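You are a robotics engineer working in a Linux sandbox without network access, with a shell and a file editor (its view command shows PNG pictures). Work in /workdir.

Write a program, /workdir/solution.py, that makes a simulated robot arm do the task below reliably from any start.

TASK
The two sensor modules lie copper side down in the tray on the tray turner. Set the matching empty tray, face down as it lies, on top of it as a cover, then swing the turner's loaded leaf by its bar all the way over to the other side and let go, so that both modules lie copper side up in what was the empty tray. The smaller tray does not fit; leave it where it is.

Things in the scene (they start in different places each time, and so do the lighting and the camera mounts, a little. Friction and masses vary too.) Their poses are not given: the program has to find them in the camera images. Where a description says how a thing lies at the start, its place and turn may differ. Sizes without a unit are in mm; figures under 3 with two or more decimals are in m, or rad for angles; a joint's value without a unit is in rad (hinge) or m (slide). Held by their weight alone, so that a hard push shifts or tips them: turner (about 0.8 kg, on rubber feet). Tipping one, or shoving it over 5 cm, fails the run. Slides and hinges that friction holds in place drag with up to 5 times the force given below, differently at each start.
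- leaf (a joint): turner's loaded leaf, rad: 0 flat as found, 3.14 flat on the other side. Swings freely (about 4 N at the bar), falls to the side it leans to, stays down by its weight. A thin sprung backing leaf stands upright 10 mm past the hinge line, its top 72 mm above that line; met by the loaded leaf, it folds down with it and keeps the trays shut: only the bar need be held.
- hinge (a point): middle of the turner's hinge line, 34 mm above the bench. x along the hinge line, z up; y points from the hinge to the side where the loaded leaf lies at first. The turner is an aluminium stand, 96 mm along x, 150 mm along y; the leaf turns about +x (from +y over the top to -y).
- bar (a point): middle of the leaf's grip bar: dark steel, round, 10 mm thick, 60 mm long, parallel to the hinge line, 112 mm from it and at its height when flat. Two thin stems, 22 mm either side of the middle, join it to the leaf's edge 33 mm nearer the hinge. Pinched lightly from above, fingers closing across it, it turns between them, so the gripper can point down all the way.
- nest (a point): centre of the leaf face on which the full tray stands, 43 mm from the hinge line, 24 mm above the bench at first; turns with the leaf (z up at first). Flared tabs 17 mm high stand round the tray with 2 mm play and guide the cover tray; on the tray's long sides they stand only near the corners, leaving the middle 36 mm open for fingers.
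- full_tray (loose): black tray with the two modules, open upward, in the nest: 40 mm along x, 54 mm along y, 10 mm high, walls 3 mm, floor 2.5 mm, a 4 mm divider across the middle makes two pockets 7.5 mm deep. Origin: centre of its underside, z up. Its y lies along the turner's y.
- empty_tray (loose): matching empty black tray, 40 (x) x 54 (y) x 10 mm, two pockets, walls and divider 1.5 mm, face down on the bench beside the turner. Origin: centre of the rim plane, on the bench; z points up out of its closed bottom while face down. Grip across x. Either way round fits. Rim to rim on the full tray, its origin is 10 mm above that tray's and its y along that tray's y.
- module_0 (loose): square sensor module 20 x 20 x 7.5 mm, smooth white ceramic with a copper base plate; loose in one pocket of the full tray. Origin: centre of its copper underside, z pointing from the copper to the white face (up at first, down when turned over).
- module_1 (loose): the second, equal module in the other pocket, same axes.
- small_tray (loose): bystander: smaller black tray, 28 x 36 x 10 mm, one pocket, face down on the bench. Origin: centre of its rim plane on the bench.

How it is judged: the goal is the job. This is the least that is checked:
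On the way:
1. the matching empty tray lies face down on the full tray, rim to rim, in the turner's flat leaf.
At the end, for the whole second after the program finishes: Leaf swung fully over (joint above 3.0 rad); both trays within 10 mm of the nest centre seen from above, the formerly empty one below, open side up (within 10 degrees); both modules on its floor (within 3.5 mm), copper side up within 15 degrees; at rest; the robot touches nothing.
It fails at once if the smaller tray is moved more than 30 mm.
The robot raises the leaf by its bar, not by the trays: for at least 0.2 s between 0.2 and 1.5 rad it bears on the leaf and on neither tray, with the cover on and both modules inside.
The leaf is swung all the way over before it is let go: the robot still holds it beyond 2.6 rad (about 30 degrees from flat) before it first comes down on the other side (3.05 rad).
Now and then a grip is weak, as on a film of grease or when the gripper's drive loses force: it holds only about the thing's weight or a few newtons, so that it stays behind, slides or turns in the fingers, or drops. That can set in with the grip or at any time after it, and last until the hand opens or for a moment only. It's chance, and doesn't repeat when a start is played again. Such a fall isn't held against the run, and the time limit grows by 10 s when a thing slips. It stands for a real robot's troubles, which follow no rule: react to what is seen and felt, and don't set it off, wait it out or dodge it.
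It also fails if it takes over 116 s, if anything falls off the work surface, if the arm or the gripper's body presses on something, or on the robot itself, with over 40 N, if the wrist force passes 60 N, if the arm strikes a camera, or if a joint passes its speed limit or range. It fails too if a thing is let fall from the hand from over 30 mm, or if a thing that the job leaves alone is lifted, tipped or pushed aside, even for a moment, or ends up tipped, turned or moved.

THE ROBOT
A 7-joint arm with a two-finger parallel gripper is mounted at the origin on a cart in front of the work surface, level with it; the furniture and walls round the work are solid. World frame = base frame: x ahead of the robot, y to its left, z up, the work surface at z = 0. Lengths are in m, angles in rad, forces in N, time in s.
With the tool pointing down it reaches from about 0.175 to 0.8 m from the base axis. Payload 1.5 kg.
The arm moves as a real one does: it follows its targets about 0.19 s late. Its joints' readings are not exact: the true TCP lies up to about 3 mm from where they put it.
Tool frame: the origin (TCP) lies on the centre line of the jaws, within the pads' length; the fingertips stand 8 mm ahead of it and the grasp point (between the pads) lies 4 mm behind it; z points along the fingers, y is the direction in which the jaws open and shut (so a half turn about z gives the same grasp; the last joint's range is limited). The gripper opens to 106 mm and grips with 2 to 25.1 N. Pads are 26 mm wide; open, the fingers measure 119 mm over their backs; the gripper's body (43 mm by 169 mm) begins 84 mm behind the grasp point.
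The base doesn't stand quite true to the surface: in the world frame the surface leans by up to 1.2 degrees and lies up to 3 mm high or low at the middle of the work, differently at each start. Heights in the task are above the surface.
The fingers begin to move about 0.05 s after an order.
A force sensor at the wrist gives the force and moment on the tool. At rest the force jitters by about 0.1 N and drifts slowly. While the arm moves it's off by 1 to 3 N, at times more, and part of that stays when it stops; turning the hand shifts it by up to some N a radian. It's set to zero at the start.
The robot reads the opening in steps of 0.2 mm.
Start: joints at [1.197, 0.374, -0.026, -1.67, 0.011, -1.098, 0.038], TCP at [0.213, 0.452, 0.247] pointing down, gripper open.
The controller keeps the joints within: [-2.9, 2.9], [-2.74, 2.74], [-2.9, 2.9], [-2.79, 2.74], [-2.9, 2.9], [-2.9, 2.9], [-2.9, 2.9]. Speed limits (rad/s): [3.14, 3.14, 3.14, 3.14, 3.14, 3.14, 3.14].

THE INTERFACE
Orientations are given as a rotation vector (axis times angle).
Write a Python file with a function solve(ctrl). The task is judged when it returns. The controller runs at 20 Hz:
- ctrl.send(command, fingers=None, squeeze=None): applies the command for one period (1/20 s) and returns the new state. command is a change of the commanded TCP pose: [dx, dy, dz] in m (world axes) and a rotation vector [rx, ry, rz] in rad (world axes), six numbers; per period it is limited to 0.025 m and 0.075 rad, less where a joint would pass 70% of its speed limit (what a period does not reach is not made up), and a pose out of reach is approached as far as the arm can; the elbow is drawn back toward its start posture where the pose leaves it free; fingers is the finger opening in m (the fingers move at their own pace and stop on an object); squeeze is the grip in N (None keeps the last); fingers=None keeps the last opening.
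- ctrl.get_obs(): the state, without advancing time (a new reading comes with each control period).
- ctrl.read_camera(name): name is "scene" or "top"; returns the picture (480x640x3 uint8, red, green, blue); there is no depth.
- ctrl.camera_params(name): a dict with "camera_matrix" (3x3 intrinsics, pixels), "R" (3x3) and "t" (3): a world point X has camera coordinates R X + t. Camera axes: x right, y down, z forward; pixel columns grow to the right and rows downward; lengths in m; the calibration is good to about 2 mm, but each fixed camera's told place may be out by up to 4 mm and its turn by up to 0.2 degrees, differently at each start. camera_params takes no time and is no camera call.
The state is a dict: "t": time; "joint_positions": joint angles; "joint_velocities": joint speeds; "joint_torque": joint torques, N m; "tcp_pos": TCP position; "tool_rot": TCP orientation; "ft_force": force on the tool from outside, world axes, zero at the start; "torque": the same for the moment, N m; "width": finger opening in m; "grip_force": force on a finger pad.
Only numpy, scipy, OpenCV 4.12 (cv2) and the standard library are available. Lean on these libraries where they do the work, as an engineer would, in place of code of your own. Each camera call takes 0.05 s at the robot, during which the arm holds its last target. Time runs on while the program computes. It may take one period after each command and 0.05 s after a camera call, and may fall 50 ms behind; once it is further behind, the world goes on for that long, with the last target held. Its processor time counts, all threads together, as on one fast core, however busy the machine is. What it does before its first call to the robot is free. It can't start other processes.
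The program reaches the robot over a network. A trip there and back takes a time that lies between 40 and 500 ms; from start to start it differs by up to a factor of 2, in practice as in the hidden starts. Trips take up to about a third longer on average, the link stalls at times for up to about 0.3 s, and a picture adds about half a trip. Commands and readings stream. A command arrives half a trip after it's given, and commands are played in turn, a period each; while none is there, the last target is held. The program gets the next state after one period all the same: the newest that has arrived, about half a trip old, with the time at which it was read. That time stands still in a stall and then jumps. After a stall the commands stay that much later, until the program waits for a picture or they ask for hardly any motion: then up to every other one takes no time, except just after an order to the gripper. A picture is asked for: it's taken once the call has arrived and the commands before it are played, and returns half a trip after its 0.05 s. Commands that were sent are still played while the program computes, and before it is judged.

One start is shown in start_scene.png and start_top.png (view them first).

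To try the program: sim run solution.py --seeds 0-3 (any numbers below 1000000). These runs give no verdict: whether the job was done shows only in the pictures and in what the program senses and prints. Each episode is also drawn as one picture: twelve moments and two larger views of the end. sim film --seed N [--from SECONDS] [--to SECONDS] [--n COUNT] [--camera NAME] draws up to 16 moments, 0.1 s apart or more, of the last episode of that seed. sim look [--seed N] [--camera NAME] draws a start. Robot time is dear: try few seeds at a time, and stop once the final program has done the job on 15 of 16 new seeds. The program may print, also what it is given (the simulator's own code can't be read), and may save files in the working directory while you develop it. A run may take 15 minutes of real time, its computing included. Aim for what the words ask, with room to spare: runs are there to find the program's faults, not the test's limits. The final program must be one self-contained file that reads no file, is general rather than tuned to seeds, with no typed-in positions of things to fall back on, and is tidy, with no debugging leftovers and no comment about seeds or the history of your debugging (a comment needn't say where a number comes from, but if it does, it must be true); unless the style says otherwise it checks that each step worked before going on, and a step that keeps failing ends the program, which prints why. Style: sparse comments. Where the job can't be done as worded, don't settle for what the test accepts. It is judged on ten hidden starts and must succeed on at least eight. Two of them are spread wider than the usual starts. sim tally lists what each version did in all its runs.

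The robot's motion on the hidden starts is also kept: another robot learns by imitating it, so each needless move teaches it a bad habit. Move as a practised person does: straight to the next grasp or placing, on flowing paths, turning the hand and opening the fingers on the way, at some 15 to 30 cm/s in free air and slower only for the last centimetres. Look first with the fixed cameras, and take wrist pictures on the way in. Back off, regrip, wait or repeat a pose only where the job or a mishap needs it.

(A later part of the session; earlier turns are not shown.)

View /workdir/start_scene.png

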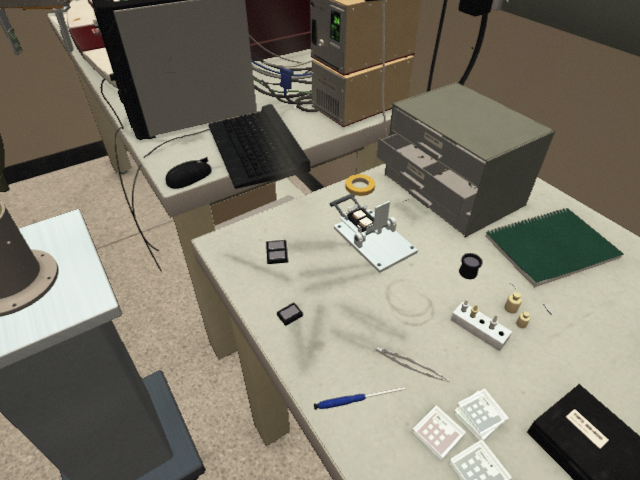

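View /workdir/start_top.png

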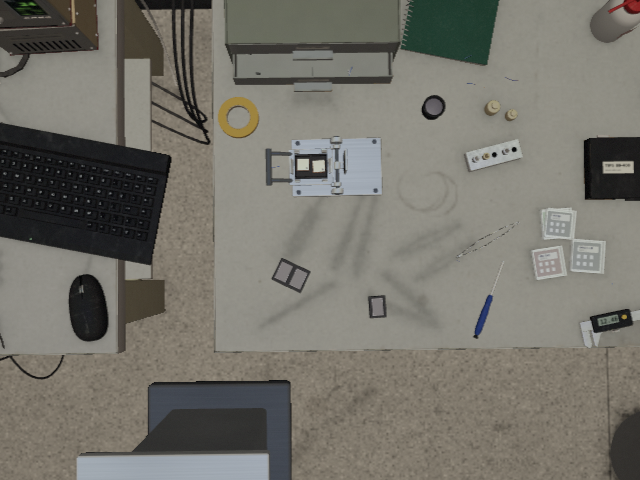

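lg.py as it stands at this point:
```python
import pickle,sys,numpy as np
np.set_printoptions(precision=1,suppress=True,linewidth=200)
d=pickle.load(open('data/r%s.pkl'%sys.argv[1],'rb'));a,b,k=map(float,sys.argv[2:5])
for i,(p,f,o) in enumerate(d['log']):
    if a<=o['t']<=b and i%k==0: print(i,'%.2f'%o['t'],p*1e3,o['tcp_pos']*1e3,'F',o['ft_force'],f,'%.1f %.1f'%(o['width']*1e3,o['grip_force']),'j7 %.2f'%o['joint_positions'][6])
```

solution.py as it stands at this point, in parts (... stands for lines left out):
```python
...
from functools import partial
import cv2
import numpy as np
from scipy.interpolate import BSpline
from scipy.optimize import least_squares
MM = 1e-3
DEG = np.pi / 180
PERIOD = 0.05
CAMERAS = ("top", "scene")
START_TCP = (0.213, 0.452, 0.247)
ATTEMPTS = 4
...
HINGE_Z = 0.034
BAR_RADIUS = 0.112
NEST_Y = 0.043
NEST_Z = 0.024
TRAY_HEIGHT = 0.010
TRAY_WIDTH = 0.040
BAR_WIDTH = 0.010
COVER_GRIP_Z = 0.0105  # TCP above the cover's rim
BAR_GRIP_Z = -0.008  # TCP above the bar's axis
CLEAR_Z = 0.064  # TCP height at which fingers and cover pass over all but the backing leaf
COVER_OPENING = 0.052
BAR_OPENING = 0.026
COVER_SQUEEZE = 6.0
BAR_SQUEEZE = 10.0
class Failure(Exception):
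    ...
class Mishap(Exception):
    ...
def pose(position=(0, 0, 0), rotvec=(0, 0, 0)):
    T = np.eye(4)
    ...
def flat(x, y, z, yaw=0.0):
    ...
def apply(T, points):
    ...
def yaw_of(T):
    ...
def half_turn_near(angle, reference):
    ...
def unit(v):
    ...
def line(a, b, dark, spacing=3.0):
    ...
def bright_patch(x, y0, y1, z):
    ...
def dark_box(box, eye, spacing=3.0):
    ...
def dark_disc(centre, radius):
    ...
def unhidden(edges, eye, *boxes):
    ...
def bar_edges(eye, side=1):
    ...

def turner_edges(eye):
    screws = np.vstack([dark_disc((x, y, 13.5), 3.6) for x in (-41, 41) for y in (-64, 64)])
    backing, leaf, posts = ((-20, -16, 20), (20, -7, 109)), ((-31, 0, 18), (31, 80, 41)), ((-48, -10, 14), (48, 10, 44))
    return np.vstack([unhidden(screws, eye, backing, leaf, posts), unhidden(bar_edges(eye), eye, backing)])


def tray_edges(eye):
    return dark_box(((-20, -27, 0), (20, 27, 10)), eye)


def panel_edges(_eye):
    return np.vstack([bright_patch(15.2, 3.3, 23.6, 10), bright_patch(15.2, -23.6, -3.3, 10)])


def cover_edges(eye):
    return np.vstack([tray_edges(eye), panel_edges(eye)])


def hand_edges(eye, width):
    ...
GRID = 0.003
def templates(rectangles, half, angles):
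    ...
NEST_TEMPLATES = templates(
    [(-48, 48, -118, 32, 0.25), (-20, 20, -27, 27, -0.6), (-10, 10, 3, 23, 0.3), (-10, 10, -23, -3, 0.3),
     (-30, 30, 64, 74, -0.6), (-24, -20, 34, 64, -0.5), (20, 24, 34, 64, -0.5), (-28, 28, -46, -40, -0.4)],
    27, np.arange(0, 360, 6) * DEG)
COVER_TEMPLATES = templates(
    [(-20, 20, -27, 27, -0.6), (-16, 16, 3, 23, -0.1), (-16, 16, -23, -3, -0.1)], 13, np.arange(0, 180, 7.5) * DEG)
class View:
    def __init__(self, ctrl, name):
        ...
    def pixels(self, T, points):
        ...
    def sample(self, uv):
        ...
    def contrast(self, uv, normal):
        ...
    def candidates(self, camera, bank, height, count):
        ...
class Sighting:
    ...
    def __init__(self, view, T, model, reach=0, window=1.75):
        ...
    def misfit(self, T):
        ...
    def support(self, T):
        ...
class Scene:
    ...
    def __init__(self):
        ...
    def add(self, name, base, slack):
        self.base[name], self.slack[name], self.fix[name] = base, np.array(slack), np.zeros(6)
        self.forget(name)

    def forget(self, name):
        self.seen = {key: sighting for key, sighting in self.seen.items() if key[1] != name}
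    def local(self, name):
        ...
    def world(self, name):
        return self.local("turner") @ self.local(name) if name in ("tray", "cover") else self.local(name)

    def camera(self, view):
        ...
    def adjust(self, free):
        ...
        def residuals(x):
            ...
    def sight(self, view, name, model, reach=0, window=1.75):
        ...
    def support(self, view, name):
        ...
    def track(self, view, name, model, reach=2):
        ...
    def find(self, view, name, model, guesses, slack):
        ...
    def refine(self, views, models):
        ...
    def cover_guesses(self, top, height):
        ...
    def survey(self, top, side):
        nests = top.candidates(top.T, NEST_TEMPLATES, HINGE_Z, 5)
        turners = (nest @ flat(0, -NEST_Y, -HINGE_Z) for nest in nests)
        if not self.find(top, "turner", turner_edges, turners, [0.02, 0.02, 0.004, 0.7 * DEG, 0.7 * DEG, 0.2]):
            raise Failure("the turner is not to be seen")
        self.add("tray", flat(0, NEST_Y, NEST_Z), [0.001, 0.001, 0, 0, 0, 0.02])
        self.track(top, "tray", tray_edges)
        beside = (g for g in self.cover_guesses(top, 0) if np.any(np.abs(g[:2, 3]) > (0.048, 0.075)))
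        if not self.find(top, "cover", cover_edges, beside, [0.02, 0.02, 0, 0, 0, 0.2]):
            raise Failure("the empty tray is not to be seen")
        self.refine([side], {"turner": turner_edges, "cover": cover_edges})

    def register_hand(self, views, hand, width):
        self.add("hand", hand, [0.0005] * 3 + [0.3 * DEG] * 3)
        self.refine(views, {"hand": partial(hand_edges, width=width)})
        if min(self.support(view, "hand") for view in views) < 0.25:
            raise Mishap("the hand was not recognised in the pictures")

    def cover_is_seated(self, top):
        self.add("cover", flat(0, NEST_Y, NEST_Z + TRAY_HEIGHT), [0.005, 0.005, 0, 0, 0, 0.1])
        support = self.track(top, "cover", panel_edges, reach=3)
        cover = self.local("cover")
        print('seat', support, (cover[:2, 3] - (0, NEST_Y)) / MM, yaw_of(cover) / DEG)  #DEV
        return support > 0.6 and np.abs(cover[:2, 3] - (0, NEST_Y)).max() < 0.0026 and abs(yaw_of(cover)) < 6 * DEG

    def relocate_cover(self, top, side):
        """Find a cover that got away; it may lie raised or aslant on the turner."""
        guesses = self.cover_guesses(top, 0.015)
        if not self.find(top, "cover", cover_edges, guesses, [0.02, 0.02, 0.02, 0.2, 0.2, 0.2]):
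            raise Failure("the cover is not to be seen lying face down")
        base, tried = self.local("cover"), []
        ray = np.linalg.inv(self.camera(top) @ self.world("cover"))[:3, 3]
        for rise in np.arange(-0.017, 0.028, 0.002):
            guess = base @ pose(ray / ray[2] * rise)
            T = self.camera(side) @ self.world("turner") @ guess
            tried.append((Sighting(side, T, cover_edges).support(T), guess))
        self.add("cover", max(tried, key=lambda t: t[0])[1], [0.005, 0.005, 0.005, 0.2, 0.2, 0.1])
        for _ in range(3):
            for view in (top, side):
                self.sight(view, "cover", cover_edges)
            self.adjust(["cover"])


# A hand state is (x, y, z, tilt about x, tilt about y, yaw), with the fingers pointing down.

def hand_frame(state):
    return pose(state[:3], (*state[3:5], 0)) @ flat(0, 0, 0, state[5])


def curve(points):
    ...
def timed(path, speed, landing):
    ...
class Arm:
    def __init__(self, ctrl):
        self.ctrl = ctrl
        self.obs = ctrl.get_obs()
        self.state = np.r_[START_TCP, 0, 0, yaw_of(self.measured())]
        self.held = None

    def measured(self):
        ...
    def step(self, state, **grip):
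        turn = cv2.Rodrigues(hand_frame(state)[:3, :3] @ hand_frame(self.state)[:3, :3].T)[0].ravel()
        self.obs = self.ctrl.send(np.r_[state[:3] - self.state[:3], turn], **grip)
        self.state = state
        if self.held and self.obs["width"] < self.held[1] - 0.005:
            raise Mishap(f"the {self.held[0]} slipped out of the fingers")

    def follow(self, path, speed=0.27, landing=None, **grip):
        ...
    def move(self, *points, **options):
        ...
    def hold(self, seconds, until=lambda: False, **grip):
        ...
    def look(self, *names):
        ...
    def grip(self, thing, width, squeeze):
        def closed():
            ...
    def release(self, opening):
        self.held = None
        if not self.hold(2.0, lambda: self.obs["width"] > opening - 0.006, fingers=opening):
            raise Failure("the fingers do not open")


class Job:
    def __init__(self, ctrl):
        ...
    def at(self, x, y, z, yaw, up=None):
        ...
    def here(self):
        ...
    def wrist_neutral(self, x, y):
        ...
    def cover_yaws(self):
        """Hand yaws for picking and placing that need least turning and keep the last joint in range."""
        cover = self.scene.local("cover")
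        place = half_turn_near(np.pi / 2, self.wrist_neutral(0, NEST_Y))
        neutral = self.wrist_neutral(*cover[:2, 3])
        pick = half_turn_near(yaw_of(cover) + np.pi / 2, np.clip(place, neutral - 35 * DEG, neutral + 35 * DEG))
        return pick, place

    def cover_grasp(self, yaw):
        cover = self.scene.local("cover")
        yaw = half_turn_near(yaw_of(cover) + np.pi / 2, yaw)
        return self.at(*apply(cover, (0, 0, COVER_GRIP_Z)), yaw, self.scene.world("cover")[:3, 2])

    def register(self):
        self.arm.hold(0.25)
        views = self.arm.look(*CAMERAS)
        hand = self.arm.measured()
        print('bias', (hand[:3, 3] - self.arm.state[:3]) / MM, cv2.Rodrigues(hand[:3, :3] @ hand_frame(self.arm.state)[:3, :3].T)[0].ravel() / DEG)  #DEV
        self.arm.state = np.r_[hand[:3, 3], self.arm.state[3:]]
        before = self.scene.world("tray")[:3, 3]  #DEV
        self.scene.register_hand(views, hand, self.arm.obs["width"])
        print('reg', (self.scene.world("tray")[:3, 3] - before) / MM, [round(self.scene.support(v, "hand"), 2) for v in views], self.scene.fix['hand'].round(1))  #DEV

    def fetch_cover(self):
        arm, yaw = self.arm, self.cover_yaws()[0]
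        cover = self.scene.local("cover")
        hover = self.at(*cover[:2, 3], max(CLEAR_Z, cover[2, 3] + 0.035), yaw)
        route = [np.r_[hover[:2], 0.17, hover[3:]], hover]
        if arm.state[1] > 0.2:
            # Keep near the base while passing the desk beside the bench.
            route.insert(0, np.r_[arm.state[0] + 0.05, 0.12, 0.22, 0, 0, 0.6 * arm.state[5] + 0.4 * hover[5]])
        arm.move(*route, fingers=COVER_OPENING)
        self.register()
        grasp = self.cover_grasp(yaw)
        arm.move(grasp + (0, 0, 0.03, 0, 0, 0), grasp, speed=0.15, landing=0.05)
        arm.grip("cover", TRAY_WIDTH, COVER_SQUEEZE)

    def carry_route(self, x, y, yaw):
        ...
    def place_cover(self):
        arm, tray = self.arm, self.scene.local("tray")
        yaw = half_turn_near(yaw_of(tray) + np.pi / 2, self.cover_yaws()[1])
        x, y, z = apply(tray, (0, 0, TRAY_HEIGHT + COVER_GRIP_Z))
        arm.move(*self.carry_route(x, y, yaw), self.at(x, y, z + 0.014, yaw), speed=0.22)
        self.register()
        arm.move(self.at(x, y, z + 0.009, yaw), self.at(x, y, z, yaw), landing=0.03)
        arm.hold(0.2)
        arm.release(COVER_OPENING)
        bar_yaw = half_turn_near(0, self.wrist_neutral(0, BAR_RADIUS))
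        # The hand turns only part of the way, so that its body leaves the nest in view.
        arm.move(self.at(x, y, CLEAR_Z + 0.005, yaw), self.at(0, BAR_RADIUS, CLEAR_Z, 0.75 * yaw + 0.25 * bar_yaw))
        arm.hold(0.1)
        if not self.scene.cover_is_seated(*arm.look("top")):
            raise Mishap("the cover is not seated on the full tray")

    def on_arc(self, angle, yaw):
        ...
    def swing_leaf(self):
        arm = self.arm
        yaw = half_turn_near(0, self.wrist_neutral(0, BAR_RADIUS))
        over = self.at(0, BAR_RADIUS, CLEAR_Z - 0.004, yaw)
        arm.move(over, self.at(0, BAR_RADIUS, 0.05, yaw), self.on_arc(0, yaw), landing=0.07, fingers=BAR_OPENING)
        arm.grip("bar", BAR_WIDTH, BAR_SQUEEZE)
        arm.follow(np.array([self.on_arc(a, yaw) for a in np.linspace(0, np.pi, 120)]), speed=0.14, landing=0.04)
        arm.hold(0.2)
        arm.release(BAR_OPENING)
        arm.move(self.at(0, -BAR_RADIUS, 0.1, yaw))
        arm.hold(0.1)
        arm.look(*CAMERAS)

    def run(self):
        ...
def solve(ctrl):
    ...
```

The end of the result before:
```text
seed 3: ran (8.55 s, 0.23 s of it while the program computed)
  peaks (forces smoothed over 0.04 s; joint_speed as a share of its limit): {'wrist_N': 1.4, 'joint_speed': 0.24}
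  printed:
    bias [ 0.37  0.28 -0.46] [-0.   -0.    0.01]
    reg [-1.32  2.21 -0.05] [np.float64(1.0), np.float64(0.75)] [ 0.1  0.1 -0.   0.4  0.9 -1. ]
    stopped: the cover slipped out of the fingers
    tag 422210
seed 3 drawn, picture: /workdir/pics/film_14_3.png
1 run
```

```bash
cd /workdir; python3 lg.py 422210 5.5 9 1
```

View /workdir/pics/film_14_3.png

```text
76 5.54 [ 494.5 -118.8   21.7] [ 496.  -120.    59.1] F [ 0.3 -0.3 -0.8] 0.052 52.1 0.0 j7 1.45
77 5.58 [ 494.5 -118.8   18.2] [ 496.1 -119.9   58.1] F [ 0.1 -0.3 -0. ] 0.052 52.1 0.0 j7 1.45
78 5.61 [ 494.4 -118.8   15.8] [ 496.1 -119.8   57. ] F [-0.  -0.3  0.3] 0.052 52.1 0.0 j7 1.46
79 5.66 [ 494.4 -118.8   13.3] [ 496.4 -119.9   54.3] F [-0.3 -0.4  0.8] 0.052 52.1 0.0 j7 1.46
80 5.71 [ 494.4 -118.7   10.9] [ 496.5 -119.7   49.8] F [-0.8  0.9  2. ] 0.052 52.1 0.0 j7 1.46
81 5.78 [ 494.4 -118.7    8.7] [ 495.7 -119.2   41.7] F [ 0.6 -0.9 -0.2] 0.052 52.1 0.0 j7 1.46
82 5.82 [ 494.4 -118.7    7.9] [ 495.3 -119.    36.4] F [ 0.4 -0.5 -0.8] 0.052 52.1 0.0 j7 1.46
83 5.87 [ 494.4 -118.7    7.9] [ 494.8 -118.8   30.4] F [-0.4  0.9 -0.5] 0.052 52.1 0.0 j7 1.46
84 5.92 [ 494.4 -118.7    7.9] [ 494.5 -118.7   25.2] F [-1.8  0.5 -0.8] 0.052 52.1 0.0 j7 1.46
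85 5.98 [ 494.4 -118.7    7.9] [ 494.4 -118.8   20.1] F [-0.7  0.2 -0.2] 0.052 52.1 0.0 j7 1.47
86 6.03 [ 494.4 -118.7    7.9] [ 494.6 -118.9   17.5] F [-0.9 -0.5 -0.5] 0.0 52.1 0.0 j7 1.47
87 6.08 [ 494.4 -118.7    7.9] [ 494.8 -118.9   14.3] F [-0.3 -0.5 -1.1] 0.0 52.1 0.0 j7 1.47
88 6.13 [ 494.4 -118.7    7.9] [ 494.7 -118.8   11.9] F [-0.  -0.8 -0.4] 0.0 52.1 0.0 j7 1.48
89 6.17 [ 494.4 -118.7    7.9] [ 494.6 -118.7   10.4] F [-0.5 -0.9 -0.2] 0.0 52.1 0.0 j7 1.48
90 6.23 [ 494.4 -118.7    7.9] [ 494.6 -118.7    9.1] F [-0.9 -0.4 -0.3] 0.0 52.1 0.0 j7 1.48
91 6.28 [ 494.4 -118.7    7.9] [ 494.8 -118.7    8.5] F [-0.1 -0.1 -0.1] 0.0 51.1 0.0 j7 1.49
92 6.32 [ 494.4 -118.7    7.9] [ 494.8 -118.8    8. ] F [-0.4 -0.2 -0.2] 0.0 47.1 0.0 j7 1.49
93 6.36 [ 494.4 -118.7    7.9] [ 494.6 -118.7    7.3] F [ 0.5 -0.1 -0.2] 0.0 40.0 2.9 j7 1.49
94 6.39 [ 494.4 -118.7    7.9] [ 494.8 -118.8    7.4] F [ 0.4 -0.2 -0.9] 0.0 40.0 6.0 j7 1.49
95 6.49 [ 494.4 -118.7    8.8] [ 494.7 -118.7    7.3] F [-0.1 -0.3  0.9] 0.0 40.0 6.0 j7 1.50
96 6.53 [ 494.4 -118.7   11.4] [ 494.8 -118.7    7.4] F [-0.4 -0.2  0.8] 0.0 40.0 6.0 j7 1.50
97 6.58 [ 494.3 -118.7   15.7] [ 494.7 -118.7    7.3] F [-0.1 -0.2  0.2] 0.0 40.0 3.8 j7 1.51
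98 6.60 [ 494.2 -118.7   21.8] [ 494.7 -118.7    7.3] F [-0.2 -0.2  0.5] 0.0 40.0 2.8 j7 1.51
99 6.67 [ 494.1 -118.7   29.7] [ 494.6 -118.6    7.3] F [ 0.1 -0.2  0.2] 0.0 40.0 2.4 j7 1.52
100 6.72 [ 493.9 -118.7   38.8] [ 494.6 -118.5    7.3] F [-0.4 -0.1 -0.2] 0.0 40.0 2.4 j7 1.52
101 6.79 [ 493.8 -118.6   46.8] [ 494.5 -118.5    7.3] F [-0.   0.  -0.6] 0.0 40.0 2.4 j7 1.52
102 6.84 [ 493.7 -118.6   53. ] [ 494.4 -118.4    7.9] F [-0.5 -0.  -1.2] 0.0 40.0 2.4 j7 1.53
103 6.89 [ 493.6 -118.6   57.4] [ 494.4 -118.5    9.4] F [-0.  -0.5 -1.7] 0.0 40.0 2.4 j7 1.53
104 6.94 [ 494.2 -119.2   60.6] [ 494.4 -118.6   12. ] F [-0.3  0.  -1.1] 0.0 40.0 2.4 j7 1.54
105 6.99 [ 496.2 -121.    63.4] [ 494.2 -118.5   15.6] F [0.3 0.3 2.8] 0.0 34.3 3.3 j7 1.54
```

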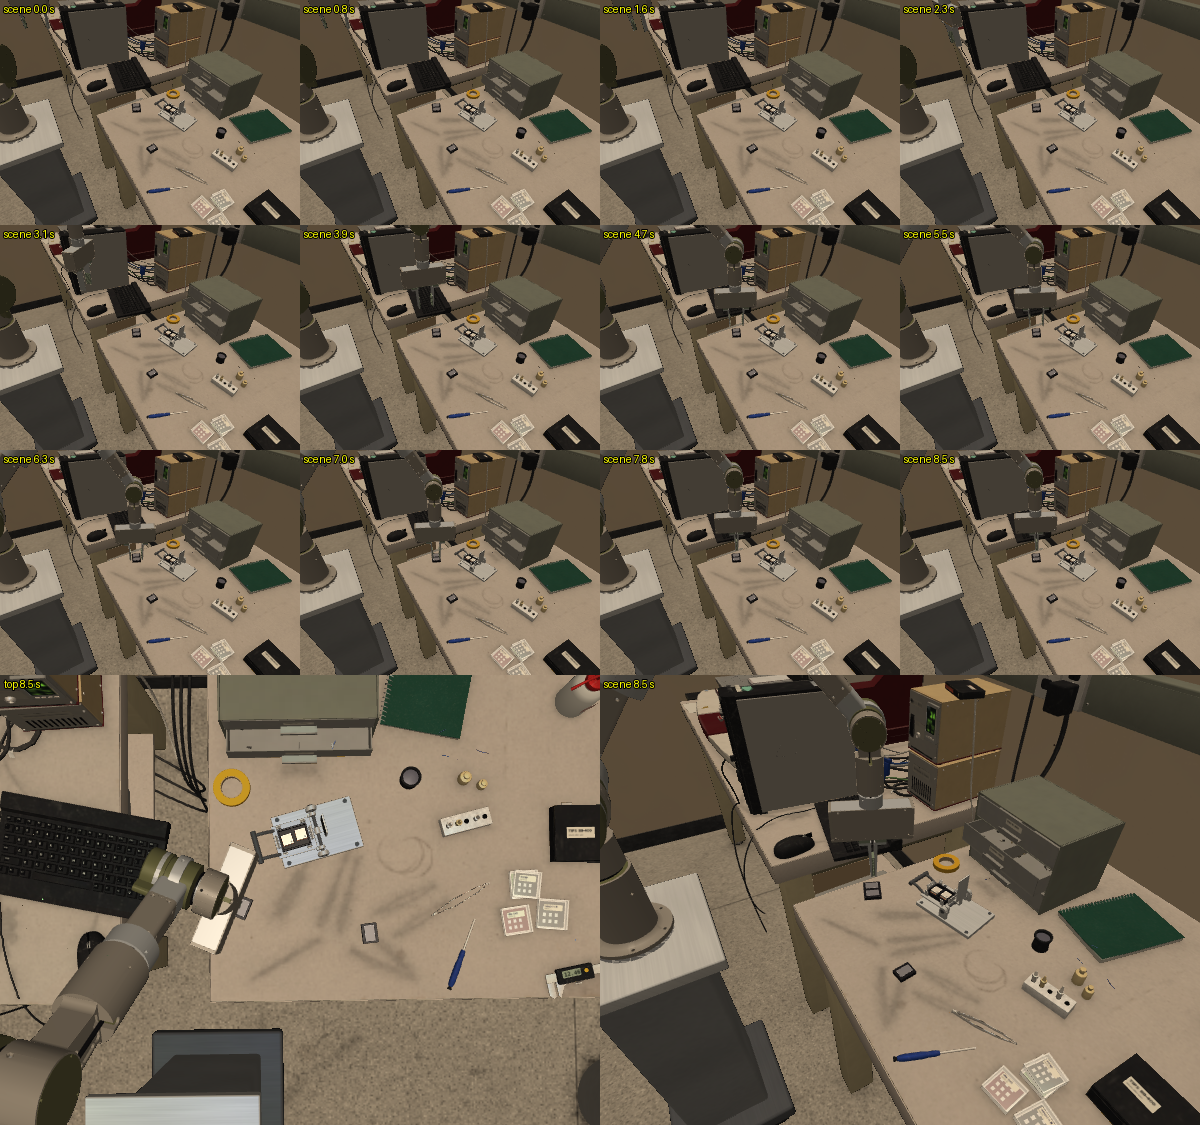

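```bash
cd /workdir; python3 - <<'E'
s=open('solution.py').read()
def rep(a,b):
    global s
    assert s.count(a)==1,a
    s=s.replace(a,b)
rep('if name in ("tray", "cover") else','if name == "cover" else')
rep('''        self.add("tray", flat(0, NEST_Y, NEST_Z), [0.001, 0.001, 0, 0, 0, 0.02])
        self.track(top, "tray", tray_edges)
''','')
rep('''def tray_edges(eye):
    return dark_box(((-20, -27, 0), (20, 27, 10)), eye)


''','')
rep("np.vstack([tray_edges(eye), panel_edges(eye)])","np.vstack([dark_box(((-20, -27, 0), (20, 27, 10)), eye), panel_edges(eye)])")
s=s.replace('self.scene.world("tray")[:3, 3]','apply(self.scene.world("turner"), (0, NEST_Y, 0.034))')
rep('''        self.forget(name)

    def forget(self, name):
''','')
rep('''    def cover_is_seated(self, top):''','''    def sees_bar(self, view, side):
        T = self.camera(view) @ self.world("turner")
        bar = Sighting(view, T, partial(bar_edges, side=side), reach=4)
        print('bar', side, view.name, len(bar.points) / bar.count)  #DEV
        return len(bar.points) > 0.6 * bar.count

    def relocate_turner(self, top, side):
        self.add("turner", self.world("turner"), [0.01, 0.01, 0.0003, 0.1 * DEG, 0.1 * DEG, 0.1])
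        if self.track(top, "turner", turner_edges, reach=8) < 0.5:
            raise Failure("the turner is no longer to be seen with its leaf flat")
        self.track(side, "turner", turner_edges, reach=0)

    def cover_is_seated(self, top):''')
rep('''            self.adjust(["cover"])

''','''            self.adjust(["cover"])
        cover = self.local("cover")
        print('reloc', cover[:3, 3] / MM, cover[:3, 2], self.support(top, "cover"), self.support(side, "cover"))  #DEV
        if cover[2, 2] < np.cos(30 * DEG):
            raise Failure("the cover lies too steeply to be gripped")
        if cover[2, 3] < 0.0025:
            self.add("cover", flat(*cover[:2, 3], 0, yaw_of(cover)), [0.005, 0.005, 0, 0, 0, 0.1])
            self.track(top, "cover", cover_edges)

''')
rep('''    def cover_grasp(self, yaw):
        cover = self.scene.local("cover")
        yaw = half_turn_near(yaw_of(cover) + np.pi / 2, yaw)
        return self.at(*apply(cover, (0, 0, COVER_GRIP_Z)), yaw, self.scene.world("cover")[:3, 2])
''','''    def over_cover(self, height, yaw):
        cover = self.scene.local("cover")
        yaw = half_turn_near(yaw_of(cover) + np.pi / 2, yaw)
        return self.at(*apply(cover, (0, 0, height)), yaw, self.scene.world("cover")[:3, 2])
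''')
rep('''        cover = self.scene.local("cover")
        hover = self.at(*cover[:2, 3], max(CLEAR_Z, cover[2, 3] + 0.035), yaw)
''','''        hover = self.over_cover(max(CLEAR_Z - self.scene.local("cover")[2, 3], 0.035), yaw)
''')
rep('''        grasp = self.cover_grasp(yaw)
        arm.move(grasp + (0, 0, 0.03, 0, 0, 0), grasp, speed=0.15, landing=0.05)
''','''        arm.move(self.over_cover(0.03, yaw), self.over_cover(COVER_GRIP_Z, yaw), speed=0.15, landing=0.05)
''')
rep('''        arm, tray = self.arm, self.scene.local("tray")
        yaw = half_turn_near(yaw_of(tray) + np.pi / 2, self.cover_yaws()[1])
        x, y, z = apply(tray, (0, 0, TRAY_HEIGHT + COVER_GRIP_Z))
''','''        arm, yaw = self.arm, self.cover_yaws()[1]
        x, y, z = 0, NEST_Y, NEST_Z + TRAY_HEIGHT + COVER_GRIP_Z
''')
s=s[:s.index("        arm.look(*CAMERAS)\n\n    def run")]+'''        if not self.scene.sees_bar(*arm.look("scene"), side=-1):
            raise Mishap("the bar is not to be seen on the far side")

    def step_aside(self):
        """Lift the hand clear and move it to the left of the things, out of both cameras' way."""
        arm = self.arm
        things = np.array([self.scene.world("cover")[:2, 3], self.at(0, BAR_RADIUS, 0, 0)[:2]])
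        raised = np.r_[arm.state[:2], max(arm.state[2] + 0.02, 0.17), 0, 0, arm.state[5]]
        arm.release(max(arm.opening, arm.obs["width"]))
        arm.move(raised, np.r_[things[:, 0].min() - 0.06, min(things[:, 1].max() + 0.12, 0.05), raised[2:]])
        arm.hold(0.1)

    def run(self):
        scene = self.scene
        scene.survey(*self.arm.look(*CAMERAS))
        covered = False
        for _ in range(ATTEMPTS):
            try:
                if not covered:
                    self.fetch_cover()
                    self.place_cover()
                self.swing_leaf()
                return
            except Mishap as mishap:
                print(f"mishap: {mishap}")
            self.step_aside()
            top, side = self.arm.look(*CAMERAS)
            if scene.sees_bar(top, side=-1) and not scene.sees_bar(top, side=1):
                print("the leaf already lies on the far side")
                return
            scene.relocate_turner(top, side)
            covered = scene.cover_is_seated(top)
            if not covered:
                scene.relocate_cover(top, side)
        raise Failure(f"still not done after {ATTEMPTS} attempts")


def solve(ctrl):
    try:
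        Job(ctrl).run()
        print("done")
    except Failure as failure:
        print(f"stopped: {failure}")
'''
rep("        self.held = None\n\n    def measured","        self.held, self.opening = None, self.obs[\"width\"]\n\n    def measured")
rep("        self.state = state\n","        self.state = state\n        self.opening = grip.get(\"fingers\") or self.opening\n")
rep('''        over = self.at(0, BAR_RADIUS, CLEAR_Z - 0.004, yaw)
''','''        over = self.at(0, BAR_RADIUS, max(CLEAR_Z, self.here()[2] - 0.04), yaw)
''')
open('solution.py','w').write(s)
E
cat solution.py wrap.txt > dev.py; sim run dev.py --seeds 3
```

```text
seed 3: ran (19.97 s, 0.19 s of it while the program computed)
  peaks (forces smoothed over 0.04 s; joint_speed as a share of its limit): {'wrist_N': 8.81, 'joint_speed': 0.33}
  printed:
    bias [ 0.38  0.26 -0.45] [-0.01 -0.    0.01]
    reg [-1.23  2.28 -0.3 ] [np.float64(0.98), np.float64(0.74)] [ 0.1  0.1  0.   0.5  0.7 -1. ]
    bias [-0.09  0.01  0.02] [-0.01  0.    0.01]
    reg [ 0.68 -0.28  0.7 ] [np.float64(0.57), np.float64(0.66)] [ 0.1 -0.1 -0.1  1.1 -0.2 -0.9]
    seat 1.0 [-0.71  0.39] -0.799091601495168
    bar -1 scene 0.9565217391304348
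    done
    tag 422210
seed 3 drawn, picture: /workdir/pics/film_15_3.png
1 run
```

```bash
cd /workdir; python3 lg.py 422210 8.5 20 2
```

View /workdir/pics/film_15_3.png

```text
130 8.97 [ 612.6 -227.1   55.4] [ 612.5 -226.8   57.7] F [-0.4 -0.2 -0.6] 0.0 40.0 6.0 j7 1.02
132 9.07 [ 612.8 -227.2   52.5] [ 612.4 -226.8   57.7] F [-0.2  0.  -0.9] 0.0 40.0 6.0 j7 1.02
134 9.18 [ 613.  -227.3   49.8] [ 612.5 -226.8   57.7] F [-0.3 -0.  -0.8] 0.0 40.0 6.0 j7 1.02
136 9.25 [ 613.1 -227.3   47. ] [ 612.5 -226.8   57.6] F [-0.6 -0.1 -0.6] 0.0 40.0 6.0 j7 1.02
138 9.36 [ 613.1 -227.3   44.9] [ 613.2 -227.2   56.4] F [-0.6 -0.2 -0.3] 0.0 40.0 6.0 j7 1.02
140 9.46 [ 613.1 -227.3   44.9] [ 613.9 -227.4   54. ] F [-0.4 -0.6 -0.3] 0.0 40.0 6.0 j7 1.02
142 9.55 [ 613.1 -227.3   44.9] [ 613.8 -227.3   51.3] F [-0.3 -0.7 -0. ] 0.0 40.0 6.0 j7 1.02
144 9.65 [ 613.1 -227.3   44.9] [ 613.7 -227.    48.3] F [-0.4 -0.5 -0.8] 0.052 40.0 6.0 j7 1.03
146 9.77 [ 613.1 -227.3   44.9] [ 613.4 -227.    45.6] F [ 0.  -0.2 -0.1] 0.052 40.0 6.0 j7 1.03
148 9.86 [ 613.1 -227.3   44.9] [ 613.5 -227.1   44.9] F [-0.5 -0.3 -0.4] 0.052 41.6 0.0 j7 1.03
150 9.94 [ 613.1 -227.3   45.6] [ 613.7 -227.3   44.9] F [-0.1 -0.4  0.2] 0.052 49.9 0.0 j7 1.03
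152 10.05 [ 612.6 -225.8   51.6] [ 613.6 -227.2   44.7] F [-0.3 -0.1 -0.4] 0.052 51.9 0.0 j7 1.03
154 10.17 [ 610.6 -218.7   58.5] [ 613.6 -227.2   44.6] F [ 0.  -0.2 -0.3] 0.052 52.1 0.0 j7 1.03
156 10.26 [ 607.3 -206.9   62.7] [ 613.5 -227.2   44.5] F [-0.2 -0.6 -0. ] 0.052 52.1 0.0 j7 1.03
158 10.36 [ 602.9 -190.4   64.6] [ 613.2 -226.8   44.6] F [-0.3 -0.9 -0.7] 0.052 52.1 0.0 j7 1.03
160 10.45 [ 599.  -175.8   64.7] [ 612.  -225.6   48.4] F [-1.3 -0.6 -1.1] 0.052 52.1 0.0 j7 1.02
162 10.56 [ 596.4 -166.1   64.2] [ 610.9 -221.9   55.3] F [-0.2  0.   0. ] 0.052 52.1 0.0 j7 1.00
164 10.67 [ 595.1 -161.2   63.8] [ 607.9 -210.6   60.3] F [-0.7 -0.7 -1.2] 0.052 52.1 0.0 j7 0.96
166 10.78 [ 594.9 -160.6   63.7] [ 604.3 -195.1   63.4] F [-1.   0.3 -2.7] 0.052 52.1 0.0 j7 0.91
168 11.32 [ 594.9 -160.6   63.7] [ 595.5 -160.8   63.3] F [-0.4 -0.4 -0.9] 0.026 52.1 0.0 j7 0.78
170 11.43 [ 594.9 -160.6   63.7] [ 595.4 -160.6   63.2] F [-0.3 -0.4 -0.6] 0.026 52.1 0.0 j7 0.78
172 11.47 [ 594.9 -160.6   63.7] [ 595.4 -160.5   63.2] F [-0.4 -0.2 -0.7] 0.026 52.1 0.0 j7 0.78
174 11.61 [ 594.9 -160.6   63.7] [ 595.3 -160.5   63.3] F [-0.1 -0.2 -0.5] 0.026 43.0 0.0 j7 0.77
176 11.72 [ 594.9 -160.6   63.6] [ 595.1 -160.5   63.3] F [-0.5  0.  -0.5] 0.026 28.1 0.0 j7 0.76
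178 11.82 [ 594.9 -160.6   63.4] [ 595.3 -160.    63.3] F [-0.  -0.2 -1.1] 0.026 26.1 0.0 j7 0.73
180 11.92 [ 594.9 -160.6   63.2] [ 595.3 -159.9   63.3] F [ 0.9 -0.1  0.2] 0.026 25.9 0.0 j7 0.68
182 12.02 [ 594.9 -160.6   62.8] [ 595.2 -160.1   63.2] F [ 0.4 -0.6 -0.8] 0.026 25.9 0.0 j7 0.60
184 12.12 [ 594.9 -160.6   62.3] [ 595.2 -160.2   63.1] F [ 0.2 -0.   0.4] 0.026 25.9 0.0 j7 0.50
186 12.22 [ 594.9 -160.6   61.6] [ 595.1 -160.4   63. ] F [-0.9 -0.5  0.7] 0.026 25.9 0.0 j7 0.40
188 12.32 [ 595.  -160.6   60.6] [ 595.1 -160.5   62.8] F [0.2 0.1 0.3] 0.026 25.9 0.0 j7 0.30
190 12.43 [ 595.  -160.6   59.4] [ 595.1 -160.6   62.5] F [ 0.2 -0.3 -1. ] 0.026 25.9 0.0 j7 0.21
192 12.51 [ 595.  -160.6   58. ] [ 595.1 -160.6   62.2] F [-0.2 -0.   0. ] 0.026 25.9 0.0 j7 0.13
194 12.62 [ 595.1 -160.6   55.6] [ 595.1 -160.8   61.4] F [-0.1 -1.  -0.4] 0.026 25.9 0.0 j7 0.01
196 12.71 [ 595.2 -160.7   47.2] [ 595.  -160.9   60.7] F [ 0.5  1.3 -0.2] 0.026 25.9 0.0 j7 -0.07
198 12.82 [ 595.4 -160.7   36.3] [ 595.1 -161.1   59.8] F [-0.6 -0.4 -0.6] 0.026 25.9 0.0 j7 -0.15
200 12.88 [ 595.6 -160.7   29.3] [ 595.3 -161.2   59.7] F [-0.1 -0.1 -0.3] 0.026 25.9 0.0 j7 -0.18
202 12.99 [ 595.6 -160.7   25.8] [ 596.1 -161.2   58.1] F [0.4 0.1 0.1] 0.026 25.9 0.0 j7 -0.23
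204 13.12 [ 595.6 -160.7   25.8] [ 595.8 -161.3   49.3] F [-0.6 -1.   0.7] 0.026 25.9 0.0 j7 -0.25
206 13.21 [ 595.6 -160.7   25.8] [ 595.  -160.6   40.9] F [-1.1  0.6 -0.5] 0.0 25.9 0.0 j7 -0.26
208 13.32 [ 595.6 -160.7   25.8] [ 594.6 -160.1   31.4] F [-0.5 -0.4  0.4] 0.0 25.9 0.0 j7 -0.26
210 13.43 [ 595.6 -160.7   25.8] [ 595.  -160.1   27.2] F [-0.5 -0.4  0. ] 0.0 25.9 0.0 j7 -0.27
212 13.53 [ 595.6 -160.7   25.8] [ 595.7 -160.4   26.2] F [ 0.1 -0.4 -0.7] 0.0 22.4 0.0 j7 -0.27
214 13.62 [ 595.6 -160.7   25.8] [ 595.8 -159.8   25.8] F [-0.7 -0.   0.6] 0.0 9.7 10.0 j7 -0.28
216 13.72 [ 595.6 -160.8   29.3] [ 595.8 -159.8   25.8] F [-1.2  1.4  2. ] 0.0 9.7 10.0 j7 -0.29
218 13.82 [ 595.6 -161.5   39.7] [ 595.8 -159.8   25.8] F [-1.5  1.1  3. ] 0.0 9.7 10.0 j7 -0.29
220 13.93 [ 596.  -164.    53.4] [ 595.8 -159.8   25.7] F [-1.8  1.9  3.7] 0.0 9.7 10.0 j7 -0.30
222 14.03 [ 596.9 -168.1   66.8] [ 595.8 -159.9   25.8] F [-1.9  1.5  1.9] 0.0 9.7 10.0 j7 -0.31
224 14.12 [ 598.1 -173.7   79.5] [ 595.7 -159.8   26.4] F [ 0.5  0.8 -5.1] 0.0 9.7 10.0 j7 -0.31
226 14.22 [ 599.8 -180.9   91.4] [ 595.3 -160.2   33.7] F [ 0.7  0.8 -5.1] 0.0 9.7 10.0 j7 -0.32
228 14.31 [ 601.9 -189.4  102.2] [ 595.5 -161.6   45.2] F [ 0.6  2.  -4.7] 0.0 9.7 10.0 j7 -0.33
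230 14.43 [ 604.4 -199.1  112. ] [ 596.3 -165.2   60.7] F [-0.7  2.4 -3.6] 0.0 9.7 10.0 j7 -0.35
232 14.51 [ 607.1 -210.   120.3] [ 597.8 -169.3   71.6] F [-1.5  3.3 -3.8] 0.0 9.7 10.0 j7 -0.36
234 14.62 [ 610.2 -221.7  127.3] [ 599.9 -177.2   86. ] F [-0.4  2.3 -3. ] 0.0 9.7 10.0 j7 -0.38
236 14.72 [ 613.4 -234.2  132.6] [ 601.8 -184.7   96.4] F [-2.2  3.1 -2.1] 0.0 9.7 10.0 j7 -0.39
238 14.79 [ 616.8 -247.2  136.3] [ 603.5 -191.8  104.1] F [-1.1  3.2 -2.1] 0.0 9.7 10.0 j7 -0.40
240 14.90 [ 620.4 -260.6  138.3] [ 606.2 -203.   114.2] F [-1.7  2.7 -1.6] 0.0 9.7 10.0 j7 -0.42
242 14.93 [ 624.  -274.1  138.6] [ 607.1 -206.7  117.1] F [-2.   3.  -0.8] 0.0 9.7 10.0 j7 -0.43
244 14.93 [ 627.6 -287.5  137.1] [ 607.1 -206.7  117.1] F [-2.   3.  -0.8] 0.0 9.7 10.0 j7 -0.43
246 15.22 [ 631.2 -300.6  134. ] [ 616.3 -242.5  137.6] F [-4.2  3.9  7. ] 0.0 9.7 10.0 j7 -0.49
248 15.30 [ 634.7 -313.3  129.1] [ 618.5 -251.7  139.8] F [-1.1  0.8  5. ] 0.0 9.7 10.0 j7 -0.49
250 15.42 [ 638.  -325.2  122.6] [ 619.9 -256.5  140.6] F [-2.   4.6  5.3] 0.0 9.7 10.0 j7 -0.51
252 15.53 [ 641.1 -336.3  114.7] [ 623.3 -269.5  141.6] F [-0.5  1.8  5.5] 0.0 9.7 10.0 j7 -0.52
254 15.62 [ 643.9 -346.3  105.4] [ 626.8 -283.1  140.9] F [0.3 1.8 5.8] 0.0 9.7 10.0 j7 -0.54
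256 15.72 [ 646.5 -355.1   94.8] [ 630.3 -296.1  138.6] F [0.3 0.3 4.7] 0.0 9.7 10.0 j7 -0.55
258 15.82 [ 648.7 -362.6   83.2] [ 633.9 -309.5  134.4] F [-0.   0.1  2.3] 0.0 9.7 10.0 j7 -0.57
260 15.93 [ 650.5 -368.6   70.8] [ 637.3 -321.9  128.8] F [ 0.9 -1.   2.3] 0.0 9.7 10.0 j7 -0.58
262 15.98 [ 652.  -373.    57.6] [ 639.2 -328.9  124.7] F [ 2.2 -2.2  1.9] 0.0 9.7 10.0 j7 -0.59
264 16.12 [ 652.9 -375.8   44.5] [ 643.5 -344.3  112.9] F [ 1.2 -2.5  2.7] 0.0 9.7 10.0 j7 -0.61
266 16.23 [ 653.3 -376.7   36.8] [ 646.3 -354.   102.9] F [ 4.1 -4.6  5.1] 0.0 9.7 10.0 j7 -0.62
268 16.32 [ 653.5 -377.    32.8] [ 648.5 -361.8   93. ] F [ 3.7 -5.8  4.2] 0.0 9.7 10.0 j7 -0.62
270 16.38 [ 653.5 -377.1   29.7] [ 648.9 -366.3   84.6] F [ 2.1 -5.1  3.7] 0.0 9.7 10.0 j7 -0.63
272 16.52 [ 653.6 -377.1   27.7] [ 649.9 -373.4   65.1] F [ 0.9 -5.8  0.8] 0.0 9.7 10.0 j7 -0.63
274 16.62 [ 653.6 -377.1   27.7] [ 650.8 -375.7   51.4] F [ 0.8 -4.   1.2] 0.0 9.7 10.0 j7 -0.64
276 16.73 [ 653.6 -377.1   27.7] [ 651.3 -375.7   40.8] F [ 1.1 -4.6  0. ] 0.0 9.7 10.0 j7 -0.64
278 16.82 [ 653.6 -377.1   27.7] [ 651.6 -376.2   34.9] F [ 0.5 -2.7 -1.4] 0.026 9.7 10.0 j7 -0.64
280 16.91 [ 653.6 -377.1   27.7] [ 651.8 -376.5   31.6] F [-0.8 -1.9 -0.7] 0.026 9.7 10.0 j7 -0.64
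282 17.02 [ 653.6 -377.1   27.7] [ 652.  -376.6   28.5] F [-0.9 -2.5 -0.5] 0.026 9.7 10.0 j7 -0.65
284 17.10 [ 653.6 -377.1   27.7] [ 652.6 -376.4   27.6] F [-1.1 -2.1 -0.5] 0.026 9.7 10.0 j7 -0.65
286 17.21 [ 653.6 -377.1   27.7] [ 654.4 -375.1   27.3] F [ 0.9 -0.2 -0.3] 0.026 14.5 0.0 j7 -0.65
288 17.31 [ 653.6 -377.1   28.6] [ 656.  -373.2   27.4] F [ 0.4  0.2 -0.4] 0.026 24.6 0.0 j7 -0.65
290 17.43 [ 653.4 -377.1   35.6] [ 654.8 -375.3   27.3] F [-0.7 -0.6 -0.5] 0.026 25.9 0.0 j7 -0.65
292 17.51 [ 653.2 -377.    49.6] [ 654.3 -376.2   27.4] F [-0.1 -0.4 -0.6] 0.026 25.9 0.0 j7 -0.65
294 17.62 [ 652.8 -376.9   70.2] [ 654.3 -376.1   27.2] F [-0.2 -0.3 -0.6] 0.026 25.9 0.0 j7 -0.65
296 17.73 [ 652.4 -376.9   87.7] [ 653.9 -376.9   27.3] F [ 0.4 -0.2 -0.1] 0.026 25.9 0.0 j7 -0.65
298 17.81 [ 652.2 -376.8   98.2] [ 654.  -377.    27.5] F [-0.1  0.2 -0.4] 0.026 25.9 0.0 j7 -0.65
300 17.93 [ 652.2 -376.8  101.7] [ 652.8 -375.9   30.1] F [ 0.2  0.4 -1.4] 0.026 25.9 0.0 j7 -0.65
302 18.01 [ 652.2 -376.8  101.7] [ 652.9 -376.2   38.8] F [ 0.2 -1.1 -1.1] 0.026 25.9 0.0 j7 -0.66
```

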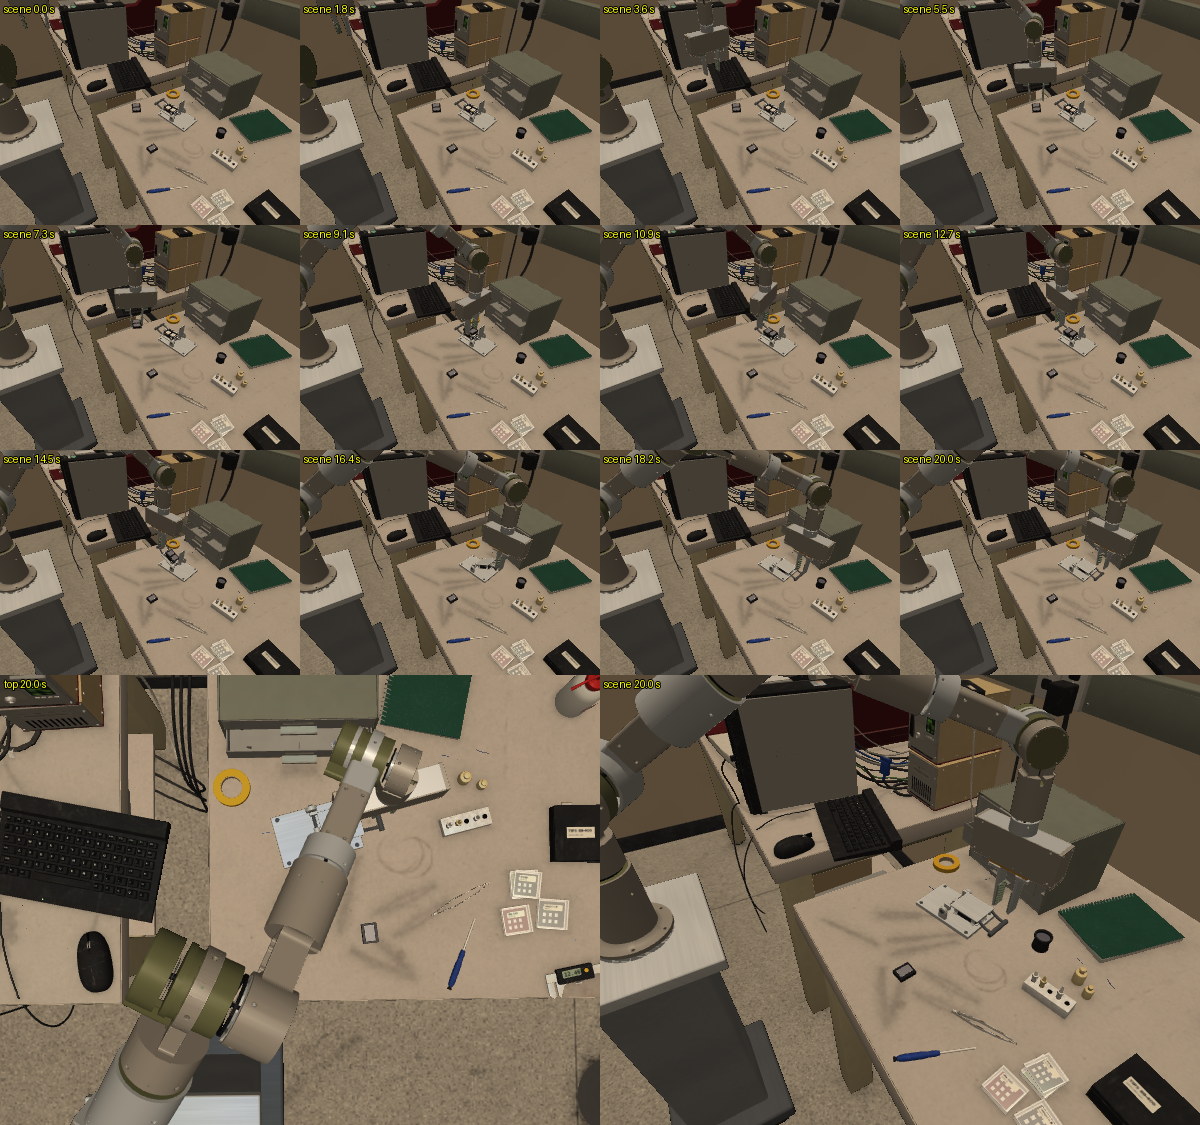

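```bash
cd /workdir; sed -i 's/\[round(self.scene.support(v, "hand"), 2) for v in views\]/np.array([self.scene.support(v, "hand") for v in views])/' solution.py; cat solution.py wrap.txt > dev.py; sim run dev.py --seeds 1,2,6,9,11 2>&1 | grep -v bias
```

```text
seed 1: ran (21.69 s, 0.16 s of it while the program computed)
  peaks (forces smoothed over 0.04 s; joint_speed as a share of its limit): {'wrist_N': 8.91, 'joint_speed': 0.44}
  printed:
    reg [-0.78 -1.6   0.99] [0.33 0.95] [ 0.   0.  -0.2  0.9 -0.8  0.2]
    reg [ 0.07  0.52 -0.06] [0.69 0.56] [-0.1 -0.  -0.1  0.6 -0.7  0.1]
    seat 1.0 [0.57 0.43] -0.12096559919017442
    bar -1 scene 0.9782608695652174
    done
    tag 784099
seed 2: ran (20.81 s, 0.17 s of it while the program computed)
  peaks (forces smoothed over 0.04 s; joint_speed as a share of its limit): {'wrist_N': 12.73, 'joint_speed': 0.33}
  printed:
    reg [-1.62 -2.2   2.02] [0.49 0.92] [-0.1  0.1 -0.3  1.1 -0.3 -1.1]
    reg [ 0.98  1.06 -0.49] [0.82 0.38] [-0.1  0.  -0.   0.  -0.4 -0.9]
    seat 1.0 [1.81 1.37] -1.1360547189945607
    bar -1 scene 0.9347826086956522
    done
    tag 966158
seed 6: ran (22.16 s, 0.2 s of it while the program computed)
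  peaks (forces smoothed over 0.04 s; joint_speed as a share of its limit): {'wrist_N': 11.71, 'joint_speed': 0.33}
  printed:
    reg [-1.   -0.28  0.13] [0.53 0.84] [ 0.1  0.  -0.   0.3  0.1  0.4]
    reg [0.62 1.29 1.65] [0.72 0.68] [ 0.1 -0.  -0.1  0.1 -2.  -0.6]
    seat 1.0 [0.07 1.08] -0.7852113908612438
    bar -1 scene 0.9565217391304348
    done
    tag 958172
seed 9: ran (21.49 s, 0.15 s of it while the program computed)
  peaks (forces smoothed over 0.04 s; joint_speed as a share of its limit): {'wrist_N': 11.5, 'joint_speed': 0.33}
  printed:
    reg [-0.86 -0.82  0.43] [0.56 0.86] [-0.   0.1 -0.1  0.5 -0.6 -0.7]
    reg [ 0.2   0.69 -2.68] [0.53 0.69] [-0.   0.   0.2  1.   0.1 -0.9]
    seat 1.0 [ 0.92 -0.07] 0.11206748729962733
    bar -1 scene 0.9782608695652174
    done
    tag 611575
seed 11: ran (22.22 s, 0.23 s of it while the program computed)
  peaks (forces smoothed over 0.04 s; joint_speed as a share of its limit): {'wrist_N': 10.39, 'joint_speed': 0.36}
  printed:
    reg [3.35 1.52 0.82] [0.51 0.88] [-0.2 -0.1 -0.1  0.3 -0.8 -0.8]
    reg [ 2.34  2.8  -1.06] [0.71 0.47] [-0.5  0.2  0.1 -1.   0.3 -2.1]
    seat 1.0 [0.71 1.96] -0.5628124027635312
    bar -1 scene 0.9347826086956522
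    done
    tag 734131
seed 1 drawn, picture: /workdir/pics/film_20_1.png
seed 2 drawn, picture: /workdir/pics/film_20_2.png
seed 6 drawn, picture: /workdir/pics/film_20_6.png
seed 9 drawn, picture: /workdir/pics/film_20_9.png
seed 11 drawn, picture: /workdir/pics/film_20_11.png
5 run
```

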